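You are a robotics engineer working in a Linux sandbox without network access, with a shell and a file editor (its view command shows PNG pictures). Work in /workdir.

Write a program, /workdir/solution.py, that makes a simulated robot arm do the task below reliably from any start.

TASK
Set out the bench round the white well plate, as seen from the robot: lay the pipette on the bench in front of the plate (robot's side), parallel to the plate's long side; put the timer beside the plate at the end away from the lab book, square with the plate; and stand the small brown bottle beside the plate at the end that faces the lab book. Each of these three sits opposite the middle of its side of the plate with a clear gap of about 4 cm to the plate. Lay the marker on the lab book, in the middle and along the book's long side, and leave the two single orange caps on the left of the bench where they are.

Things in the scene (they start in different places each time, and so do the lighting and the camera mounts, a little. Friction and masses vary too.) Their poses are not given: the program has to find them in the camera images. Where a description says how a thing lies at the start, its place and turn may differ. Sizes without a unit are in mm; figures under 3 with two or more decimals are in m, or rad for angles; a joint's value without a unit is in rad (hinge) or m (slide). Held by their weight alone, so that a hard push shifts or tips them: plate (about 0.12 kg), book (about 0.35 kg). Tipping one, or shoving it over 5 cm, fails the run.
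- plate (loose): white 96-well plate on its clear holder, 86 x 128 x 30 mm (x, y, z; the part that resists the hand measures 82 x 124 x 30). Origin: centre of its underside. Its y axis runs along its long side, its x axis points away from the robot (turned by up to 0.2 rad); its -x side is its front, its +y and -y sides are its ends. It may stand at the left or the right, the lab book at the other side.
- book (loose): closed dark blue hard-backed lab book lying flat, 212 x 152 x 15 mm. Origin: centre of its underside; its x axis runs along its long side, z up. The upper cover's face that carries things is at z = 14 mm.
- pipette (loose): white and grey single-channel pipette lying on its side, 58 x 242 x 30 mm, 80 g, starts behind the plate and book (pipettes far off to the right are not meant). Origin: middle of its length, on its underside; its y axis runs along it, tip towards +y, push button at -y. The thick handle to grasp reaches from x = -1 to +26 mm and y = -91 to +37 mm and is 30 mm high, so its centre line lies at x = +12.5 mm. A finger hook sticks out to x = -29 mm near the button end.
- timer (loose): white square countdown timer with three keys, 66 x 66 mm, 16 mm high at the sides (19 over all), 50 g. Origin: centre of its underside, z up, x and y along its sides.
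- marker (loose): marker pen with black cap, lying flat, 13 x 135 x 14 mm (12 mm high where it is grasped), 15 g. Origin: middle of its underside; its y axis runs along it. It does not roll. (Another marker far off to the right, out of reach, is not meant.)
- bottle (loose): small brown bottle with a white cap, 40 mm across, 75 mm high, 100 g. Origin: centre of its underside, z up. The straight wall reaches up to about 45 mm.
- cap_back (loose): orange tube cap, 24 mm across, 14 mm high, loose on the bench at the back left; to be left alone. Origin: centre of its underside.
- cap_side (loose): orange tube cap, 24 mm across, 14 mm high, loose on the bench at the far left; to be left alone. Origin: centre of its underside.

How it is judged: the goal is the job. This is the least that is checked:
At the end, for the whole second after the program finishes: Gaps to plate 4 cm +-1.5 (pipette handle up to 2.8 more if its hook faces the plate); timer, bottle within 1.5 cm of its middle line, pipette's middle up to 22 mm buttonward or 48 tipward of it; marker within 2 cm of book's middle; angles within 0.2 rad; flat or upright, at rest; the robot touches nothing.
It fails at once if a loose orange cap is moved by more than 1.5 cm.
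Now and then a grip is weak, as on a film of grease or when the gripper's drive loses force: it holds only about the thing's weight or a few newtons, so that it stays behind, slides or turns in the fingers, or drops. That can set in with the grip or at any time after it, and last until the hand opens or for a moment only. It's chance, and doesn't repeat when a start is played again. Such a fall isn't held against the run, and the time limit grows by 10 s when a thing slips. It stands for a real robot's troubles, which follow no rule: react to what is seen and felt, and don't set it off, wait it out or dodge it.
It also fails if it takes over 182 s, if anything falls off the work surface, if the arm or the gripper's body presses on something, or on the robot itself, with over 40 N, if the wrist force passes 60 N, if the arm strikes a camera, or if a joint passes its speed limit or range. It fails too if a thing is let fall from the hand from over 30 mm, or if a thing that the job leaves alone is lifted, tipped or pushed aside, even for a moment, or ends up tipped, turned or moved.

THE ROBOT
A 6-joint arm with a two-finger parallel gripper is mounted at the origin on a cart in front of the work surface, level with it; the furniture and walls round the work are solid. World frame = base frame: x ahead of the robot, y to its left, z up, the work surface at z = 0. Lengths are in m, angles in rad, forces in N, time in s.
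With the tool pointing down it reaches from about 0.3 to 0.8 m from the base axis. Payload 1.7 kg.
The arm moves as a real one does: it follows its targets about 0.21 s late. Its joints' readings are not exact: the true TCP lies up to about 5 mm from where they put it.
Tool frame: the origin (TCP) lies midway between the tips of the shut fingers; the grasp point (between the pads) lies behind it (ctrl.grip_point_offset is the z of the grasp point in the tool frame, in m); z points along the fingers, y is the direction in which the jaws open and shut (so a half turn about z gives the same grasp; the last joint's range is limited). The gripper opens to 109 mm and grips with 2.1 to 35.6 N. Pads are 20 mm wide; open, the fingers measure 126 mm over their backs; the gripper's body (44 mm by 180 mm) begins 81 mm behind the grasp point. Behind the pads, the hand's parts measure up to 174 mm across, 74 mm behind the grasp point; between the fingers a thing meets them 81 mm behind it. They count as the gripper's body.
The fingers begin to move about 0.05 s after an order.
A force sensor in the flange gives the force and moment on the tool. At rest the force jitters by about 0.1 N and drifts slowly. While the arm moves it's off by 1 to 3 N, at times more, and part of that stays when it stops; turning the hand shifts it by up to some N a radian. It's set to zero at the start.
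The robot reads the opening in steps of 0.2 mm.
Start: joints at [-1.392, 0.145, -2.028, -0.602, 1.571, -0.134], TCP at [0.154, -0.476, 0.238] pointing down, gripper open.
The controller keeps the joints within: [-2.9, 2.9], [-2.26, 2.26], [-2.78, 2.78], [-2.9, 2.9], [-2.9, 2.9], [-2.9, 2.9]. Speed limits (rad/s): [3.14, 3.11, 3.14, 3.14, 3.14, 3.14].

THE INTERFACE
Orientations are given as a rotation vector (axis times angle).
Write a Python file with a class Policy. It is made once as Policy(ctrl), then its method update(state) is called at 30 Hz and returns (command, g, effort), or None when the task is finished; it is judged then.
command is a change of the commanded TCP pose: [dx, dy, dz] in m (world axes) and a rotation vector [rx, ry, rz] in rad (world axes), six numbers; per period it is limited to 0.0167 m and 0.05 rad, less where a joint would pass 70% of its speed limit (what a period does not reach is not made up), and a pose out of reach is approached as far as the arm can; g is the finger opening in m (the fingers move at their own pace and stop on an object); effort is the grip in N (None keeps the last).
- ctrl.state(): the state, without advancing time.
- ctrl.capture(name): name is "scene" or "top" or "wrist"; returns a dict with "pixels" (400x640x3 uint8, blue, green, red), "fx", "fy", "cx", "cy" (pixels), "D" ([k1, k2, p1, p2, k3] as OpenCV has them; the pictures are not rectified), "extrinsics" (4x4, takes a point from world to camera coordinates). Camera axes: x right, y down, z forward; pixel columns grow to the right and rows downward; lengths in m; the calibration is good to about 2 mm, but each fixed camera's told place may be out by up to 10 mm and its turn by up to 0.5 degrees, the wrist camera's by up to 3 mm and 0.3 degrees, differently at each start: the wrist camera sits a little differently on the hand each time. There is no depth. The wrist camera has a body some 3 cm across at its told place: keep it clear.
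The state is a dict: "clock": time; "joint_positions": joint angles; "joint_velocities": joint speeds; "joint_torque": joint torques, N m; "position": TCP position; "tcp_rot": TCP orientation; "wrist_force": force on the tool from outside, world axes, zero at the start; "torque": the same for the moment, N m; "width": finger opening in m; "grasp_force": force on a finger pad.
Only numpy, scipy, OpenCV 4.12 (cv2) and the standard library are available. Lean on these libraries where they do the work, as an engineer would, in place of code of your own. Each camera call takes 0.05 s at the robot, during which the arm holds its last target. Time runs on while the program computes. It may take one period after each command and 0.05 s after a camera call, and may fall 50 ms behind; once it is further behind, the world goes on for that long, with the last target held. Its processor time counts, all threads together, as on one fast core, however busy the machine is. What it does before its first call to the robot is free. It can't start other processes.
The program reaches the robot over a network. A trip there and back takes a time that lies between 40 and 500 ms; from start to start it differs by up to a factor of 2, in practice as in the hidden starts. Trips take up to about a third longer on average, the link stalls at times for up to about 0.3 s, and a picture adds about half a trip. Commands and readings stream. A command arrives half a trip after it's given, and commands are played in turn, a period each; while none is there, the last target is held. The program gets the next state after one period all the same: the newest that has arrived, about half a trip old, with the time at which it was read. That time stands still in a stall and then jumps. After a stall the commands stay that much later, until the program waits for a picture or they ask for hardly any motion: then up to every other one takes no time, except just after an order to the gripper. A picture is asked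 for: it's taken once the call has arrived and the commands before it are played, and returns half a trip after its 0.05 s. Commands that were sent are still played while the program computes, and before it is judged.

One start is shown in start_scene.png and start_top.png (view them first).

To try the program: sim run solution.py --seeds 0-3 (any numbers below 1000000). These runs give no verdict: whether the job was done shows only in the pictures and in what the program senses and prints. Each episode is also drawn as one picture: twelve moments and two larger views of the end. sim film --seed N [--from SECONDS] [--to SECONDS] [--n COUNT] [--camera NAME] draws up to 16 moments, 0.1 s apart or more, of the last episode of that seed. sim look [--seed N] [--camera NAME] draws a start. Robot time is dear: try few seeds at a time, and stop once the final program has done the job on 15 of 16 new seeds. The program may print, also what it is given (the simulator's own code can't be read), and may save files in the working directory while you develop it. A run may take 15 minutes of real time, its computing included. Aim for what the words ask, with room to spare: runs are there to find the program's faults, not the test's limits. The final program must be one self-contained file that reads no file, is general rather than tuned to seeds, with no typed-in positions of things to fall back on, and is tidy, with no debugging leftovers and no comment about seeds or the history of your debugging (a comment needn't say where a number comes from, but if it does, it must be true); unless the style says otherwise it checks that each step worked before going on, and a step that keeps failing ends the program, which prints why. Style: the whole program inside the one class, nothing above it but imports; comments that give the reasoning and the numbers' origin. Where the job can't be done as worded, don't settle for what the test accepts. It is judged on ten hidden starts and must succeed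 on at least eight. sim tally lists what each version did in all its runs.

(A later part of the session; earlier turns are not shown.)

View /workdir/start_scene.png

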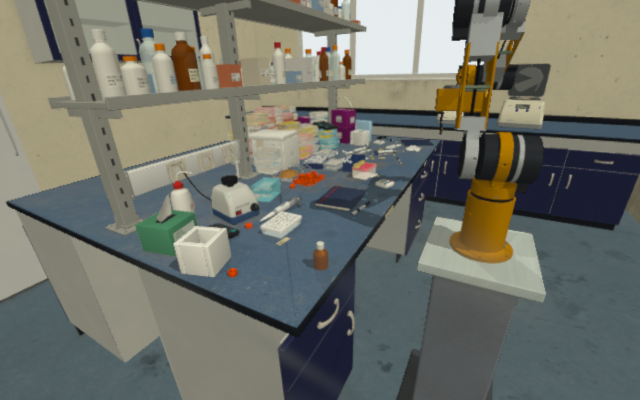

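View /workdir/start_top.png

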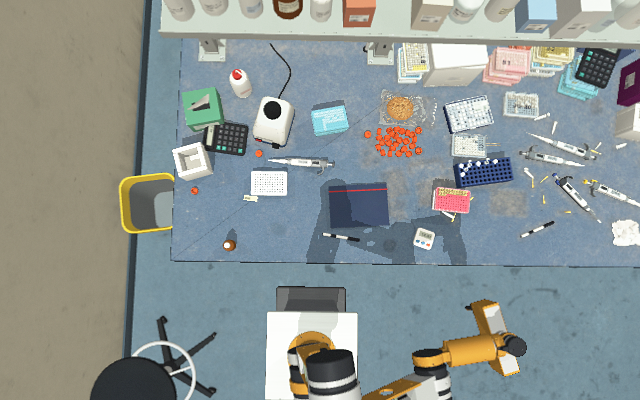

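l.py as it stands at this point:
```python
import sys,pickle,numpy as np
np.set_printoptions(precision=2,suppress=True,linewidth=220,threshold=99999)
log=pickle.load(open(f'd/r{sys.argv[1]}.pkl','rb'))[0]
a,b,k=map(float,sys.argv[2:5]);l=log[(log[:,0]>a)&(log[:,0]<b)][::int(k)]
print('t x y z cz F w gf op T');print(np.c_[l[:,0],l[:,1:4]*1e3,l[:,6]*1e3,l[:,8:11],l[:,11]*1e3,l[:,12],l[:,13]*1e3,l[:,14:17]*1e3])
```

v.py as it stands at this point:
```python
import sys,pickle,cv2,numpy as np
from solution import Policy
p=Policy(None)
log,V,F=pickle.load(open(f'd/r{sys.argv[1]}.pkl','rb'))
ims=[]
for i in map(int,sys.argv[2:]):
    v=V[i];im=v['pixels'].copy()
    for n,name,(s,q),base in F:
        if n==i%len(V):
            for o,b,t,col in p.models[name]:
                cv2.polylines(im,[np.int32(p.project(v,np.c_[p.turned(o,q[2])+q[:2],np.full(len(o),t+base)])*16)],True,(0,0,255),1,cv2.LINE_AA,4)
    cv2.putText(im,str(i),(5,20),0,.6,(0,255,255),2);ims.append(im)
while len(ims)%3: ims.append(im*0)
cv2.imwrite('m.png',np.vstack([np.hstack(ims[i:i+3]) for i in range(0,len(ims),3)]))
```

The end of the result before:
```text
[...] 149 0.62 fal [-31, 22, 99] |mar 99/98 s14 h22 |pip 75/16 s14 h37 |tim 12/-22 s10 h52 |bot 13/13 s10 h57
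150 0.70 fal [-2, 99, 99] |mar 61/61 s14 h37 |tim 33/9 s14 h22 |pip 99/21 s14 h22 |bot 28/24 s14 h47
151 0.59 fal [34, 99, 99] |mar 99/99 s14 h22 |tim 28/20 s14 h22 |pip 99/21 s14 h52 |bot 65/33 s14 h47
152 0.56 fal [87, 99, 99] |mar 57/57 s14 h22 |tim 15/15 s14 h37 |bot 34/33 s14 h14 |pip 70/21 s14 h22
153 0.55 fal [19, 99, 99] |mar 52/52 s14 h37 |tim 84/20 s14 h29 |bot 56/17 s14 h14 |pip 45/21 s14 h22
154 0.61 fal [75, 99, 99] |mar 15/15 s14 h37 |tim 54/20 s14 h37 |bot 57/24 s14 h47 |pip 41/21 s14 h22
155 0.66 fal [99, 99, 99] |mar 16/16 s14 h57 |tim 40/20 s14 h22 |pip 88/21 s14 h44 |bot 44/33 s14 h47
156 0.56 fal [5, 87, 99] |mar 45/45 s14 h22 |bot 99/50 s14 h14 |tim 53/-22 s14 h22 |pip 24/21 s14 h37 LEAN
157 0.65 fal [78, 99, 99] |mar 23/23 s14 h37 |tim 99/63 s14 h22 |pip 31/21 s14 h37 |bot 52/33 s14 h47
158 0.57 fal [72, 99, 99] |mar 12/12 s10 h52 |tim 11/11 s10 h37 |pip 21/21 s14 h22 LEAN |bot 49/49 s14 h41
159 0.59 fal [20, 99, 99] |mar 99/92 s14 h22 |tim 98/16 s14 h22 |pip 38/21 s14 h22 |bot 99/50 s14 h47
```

```bash
cd /workdir; cat > e.py <<'E'
import sys,glob,cv2,numpy as np,os
ims=[]
for s in sys.argv[1:]:
    f=max(glob.glob(f'pics/film_*_{s}.png'),key=os.path.getmtime);im=cv2.imread(f)[675:]
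    im=np.hstack([im[:375,:600],cv2.resize(im[90:320,730:1130],(652,375))]);im=cv2.resize(im,None,fx=.78,fy=.78,interpolation=cv2.INTER_AREA)
    cv2.putText(im,s,(5,35),0,.7,(0,255,255),2);ims.append(im)
if len(ims)%2: ims.append(im*0)
cv2.imwrite('e.png',np.vstack([np.hstack(ims[i:i+2]) for i in range(0,len(ims),2)]))
E
python3 e.py 2 110 133 156; python3 l.py 2964 52 61 8 | cut -c1-100;  python3 l.py 0503 57 63 8 | cut -c1-100; tail -32 d/r0503.txt; python3 v.py 0503 -9 -8 -7 -5 -4 -3
```

View /workdir/e.png

View /workdir/m.png

```text
t x y z cz F w gf op T
[[  52.03  478.38   82.38   25.97   25.21    0.93    5.06   -0.58   65.79   24.99    0.   -174.48   
 [  52.3   478.35   82.38   26.02   25.21    0.81    5.28   -0.65   65.79   24.99    0.   -173.92   
 [  52.57  471.84   93.01   24.54   25.21    1.1     4.56    0.11   65.79   24.99    0.   -182.42   
 [  52.83  457.83  129.85   25.52   25.27    1.5     4.81    0.02   65.96    5.98    0.   -176.03   
 [  53.1   441.27  168.65   25.48   25.27    0.46    5.66   -0.17   65.79   25.      0.   -153.62   
 [  53.37  426.86  201.57   25.53   25.27    0.89    5.16   -0.55   65.79   25.      0.   -119.97   
 [  53.63  425.03  206.05   25.79   22.42    0.81    5.28   -0.92   65.79   25.      0.   -172.98   
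 [  53.9   424.78  206.56   25.79   20.71    1.15    5.27   -0.49   65.79   25.      0.   -170.64   
 [  54.16  425.81  207.14   25.98   20.71    0.43    5.32   -0.66   65.79   25.      0.   -174.8    
 [  54.43  425.14  206.96   21.88   20.71    0.98    5.5    -0.66   65.79   25.      0.   -178.53   
 [  54.7   425.35  207.04   21.69   20.71    0.8     5.4    -0.37   65.96    8.      0.   -182.91   
 [  54.97  425.32  207.03   21.57   20.36    0.71    5.4    -0.29   65.96    8.      0.   -181.84   
 [  55.23  425.33  207.04   21.55   19.56    1.01    5.18   -0.34   65.96    8.      0.   -180.48   
 [  55.5   425.37  207.05   21.28   18.76    0.92    5.43   -0.12   65.96    8.      0.   -184.79   
 [  55.77  425.2   206.99   20.41   17.96    0.99    5.55   -0.19   65.96    8.      0.   -197.3    
 [  56.03  425.48  207.08   19.75   17.16    0.53    5.96    0.04   65.96    8.      0.   -197.92   
 [  56.3   425.34  207.03   18.88   16.36    0.7     5.94   -0.18   65.96    8.      0.   -199.38   
 [  56.57  425.2   206.99   18.02   15.56    1.11    5.57   -0.56   65.96    8.      0.   -199.26   
 [  56.83  425.46  207.07   17.34   14.76    0.34    5.3    -0.12   65.96    8.      0.   -178.25   
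 [  57.1   425.31  207.02   16.47   13.96    0.46    5.18   -0.07   65.96    8.      0.   -180.91   
 [  57.37  425.16  206.98   15.6    13.21    0.67    5.53   -0.21   65.96    8.      0.   -200.49   
 [  57.63  425.47  207.08   14.98    6.96    0.52    5.3     0.81   65.96    8.      0.   -186.99   
 [  57.9   425.71  207.16   14.21    3.21   -0.19    5.35    2.16   65.96    8.      0.   -199.35   
 [  58.17  425.37  207.05    8.37    3.21    0.24    6.33    2.37   65.96    8.      0.   -183.53   
 [  58.43  427.16  207.49    6.24    3.21   -2.65    3.24   15.48   65.96    8.      0.   -672.46  6
 [  58.69  427.28  207.5     6.05    3.21   -4.32    3.02   18.22   65.96    8.      0.   -816.01 10
 [  58.97  427.3   207.52    6.05    3.21   -3.95    3.34   17.65   65.96    8.      0.   -775.66  9
 [  59.23  427.29  207.52    6.04    3.21   -4.17    3.1    17.54   65.96    8.      0.   -785.57  9
 [  59.5   427.3   207.51    6.05    3.21   -4.02    3.23   17.67   65.96    8.     81.79 -778.57  9
 [  59.77  427.29  207.52    6.05    3.21   -3.77    3.36   17.36   65.96    8.     81.79 -784.38  9
 [  60.03  426.44  207.3     4.58    3.21    0.67    5.44    0.31   80.92    0.     81.79 -181.56   
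 [  60.3   425.95  207.14    4.09   23.38    0.2     5.42    0.12   81.77    0.     81.79 -184.01   
 [  60.56  425.41  206.97    3.58   69.49    0.32    5.78    0.39   81.77    0.     81.79 -184.61   
 [  60.83  424.83  206.78   19.93  114.87    0.39    5.12   -0.12   81.77    0.     81.79 -183.38   
t x y z cz F w gf op T
[[  57.03  427.31 -253.65   17.27   26.55   -2.16    0.18    2.29   39.44   25.      0.    111.88  1
 [  57.29  427.43 -253.75   17.73   30.3    -1.63   -0.52   -0.58   39.44   25.      0.    -15.05  -
 [  57.57  428.84 -254.88   29.55   30.3    -1.98    0.16   -1.04   39.44   25.      0.      0.97   
 [  58.24  427.1  -253.5    31.1    30.3    -1.66   -0.8    -0.42   39.44   25.      0.     -6.3    
 [  58.52  427.26 -247.26   30.03   30.3    -2.     -1.04   -1.39   39.44   25.      0.    -60.8    
 [  58.78  434.86 -215.39   30.57   30.3    -1.11   -1.07   -1.71   39.44   25.      0.    -22.82   
 [  59.05  443.8  -174.99   30.8    30.3    -1.1    -0.91   -0.68   39.44   25.      0.    -12.48   
 [  59.32  452.53 -133.88   30.82   30.3    -1.93   -1.91   -1.16   39.27   25.      0.     -5.57   
 [  59.58  460.07  -98.16   30.91   30.3    -1.86   -1.13   -0.6    39.27   25.      0.     46.17   
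 [  59.85  461.56  -92.     31.13   30.3    -1.86   -1.4    -0.24   39.27   25.      0.     -9.45   
 [  60.12  461.72  -91.47   31.18   30.3    -1.87   -1.27   -0.44   39.27   25.      0.    -22.52   
 [  60.38  461.77  -91.24   31.19   30.3    -1.65   -1.02   -0.21   39.44    8.      0.    -17.92   
 [  60.65  461.78  -91.18   31.18   29.06   -1.56   -1.32   -0.6    39.44    8.      0.    -22.15   
 [  60.91  461.79  -91.19   31.19   22.48   -1.43   -1.21   -0.69   39.44    8.      0.    -19.94   
 [  61.17  462.87  -91.56   30.95   16.3    -1.23   -0.54   -0.69   39.44    8.      0.      0.42   
 [  61.44  460.78  -90.83   21.92   16.3    -2.03   -0.71   -0.58   39.44    8.      0.    -18.5    
 [  61.71  461.81  -91.17   18.37   16.3    -3.47   -0.48    9.58   39.44    8.     55.44  202.81  3
 [  61.98  462.2   -91.31   18.36   16.3    -3.89   -0.08    9.93   39.44    8.     55.44  237.76  4
 [  62.25  461.62  -91.12   17.33   16.3    -1.94   -0.39    0.3    55.08    0.     55.44   -8.14   
 [  62.52  462.29  -91.36   17.62   43.23   -1.84   -0.53    0.48   55.42    0.     55.44   -9.18   
 [  62.77  460.32  -90.67   17.44   91.1    -1.76   -0.31   -0.16   55.42    0.     55.44  -12.25   
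50.0 TRANSFER bottle [ 0.543 -0.023  0.05 ]
51.8   fit bottle v12 0.92 [ 0.427 -0.253  0.   ] d [ 0.004 -0.002  0.   ] base 0.000
51.8   fit bottle v12 0.93 [ 0.427 -0.253  0.   ] d [0. 0. 0.] base 0.000
51.8   fit fallen bottle v12 0.70 [ 0.434 -0.253 -1.406] d [-0.001  0.     0.036] base 0.000
51.8   plan room 0.024 [ 0.427 -0.253  0.016 -0.   ] [ 0.543 -0.023  0.016  0.05 ] 0.068 z [0.03 0.03 0.03 0.03 0.03 0.03 0.03] 0.10s
56.4   held 0.0394
56.4   fit bottle v13 0.91 [ 0.427 -0.255  0.   ] d [ 0.    -0.002  0.   ] base 0.000
57.6   fit bottle v14 0.90 [ 0.427 -0.255  0.   ] d [0. 0. 0.] base 0.014
63.8 TRANSFER bottle [ 0.543 -0.023  0.05 ]
64.1   fit bottle v15 0.93 [ 0.462 -0.092  0.   ] d [ 0.    -0.001  0.   ] base 0.000
64.1   fit bottle v15 0.93 [ 0.462 -0.092  0.   ] d [0. 0. 0.] base 0.000
64.1   fit fallen bottle v15 0.71 [ 0.449 -0.096  1.82 ] d [-0.001  0.    -0.038] base 0.000
64.1   plan room 0.024 [ 0.462 -0.092  0.016 -0.   ] [ 0.543 -0.023  0.016  0.05 ] 0.068 z [0.03 0.03 0.03 0.03 0.03 0.03 0.03] 0.11s
68.7   held 0.0393
68.7   fit bottle v16 0.91 [ 0.462 -0.094  0.   ] d [ 0.    -0.002  0.   ] base 0.000
69.9   fit bottle v17 0.90 [ 0.462 -0.094  0.   ] d [0. 0. 0.] base 0.014
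76.0   fit bottle v18 0.93 [ 0.543 -0.024  0.05 ] d [ 0.    -0.001  0.   ] base 0.000
76.0   fit bottle v18 0.92 [ 0.543 -0.024  0.   ] d [0. 0. 0.] base 0.000
76.0   fit fallen bottle v18 0.70 [ 0.55  -0.024 -1.456] d [-0.001  0.    -0.014] base 0.000
76.0   miss [0.001 0.   ]
76.0 TRANSFER pipette [ 0.453 -0.152  0.05 ]
78.9   fit pipette v19 0.91 [ 0.677  0.149 -0.044] d [-0.001  0.     0.024] base 0.000
78.9   plan room 0.021 [ 0.676  0.124  0.015 -1.614] [ 0.454 -0.177  0.015 -1.521] 0.055 z [0.072 0.067 0.067 0.067 0.067 0.067 0.067] 0.20s
83.1   held 0.0284
83.1   fit pipette v20 0.88 [ 0.676  0.149 -0.056] d [-0.001  0.    -0.012] base 0.000
85.1   fit pipette v21 0.89 [ 0.676  0.149 -0.056] d [0. 0. 0.] base 0.057
97.2   fit pipette v22 0.90 [ 0.451 -0.153  0.062] d [-0.002 -0.001  0.012] base 0.000
97.2   miss [0.002 0.012]
100.0   fit plate v23 0.93 [ 0.549 -0.147  0.05 ] d [0. 0. 0.] base 0.000
100.0   fit timer v23 0.79 [ 0.557 -0.283  0.048] d [ 0.     0.001 -0.026] base 0.000
100.0   fit pipette v23 0.92 [ 0.451 -0.154  0.05 ] d [ 0.    -0.001 -0.012] base 0.000
100.0   fit bottle v23 0.92 [ 0.543 -0.022  0.05 ] d [0.    0.002 0.   ] base 0.000
```

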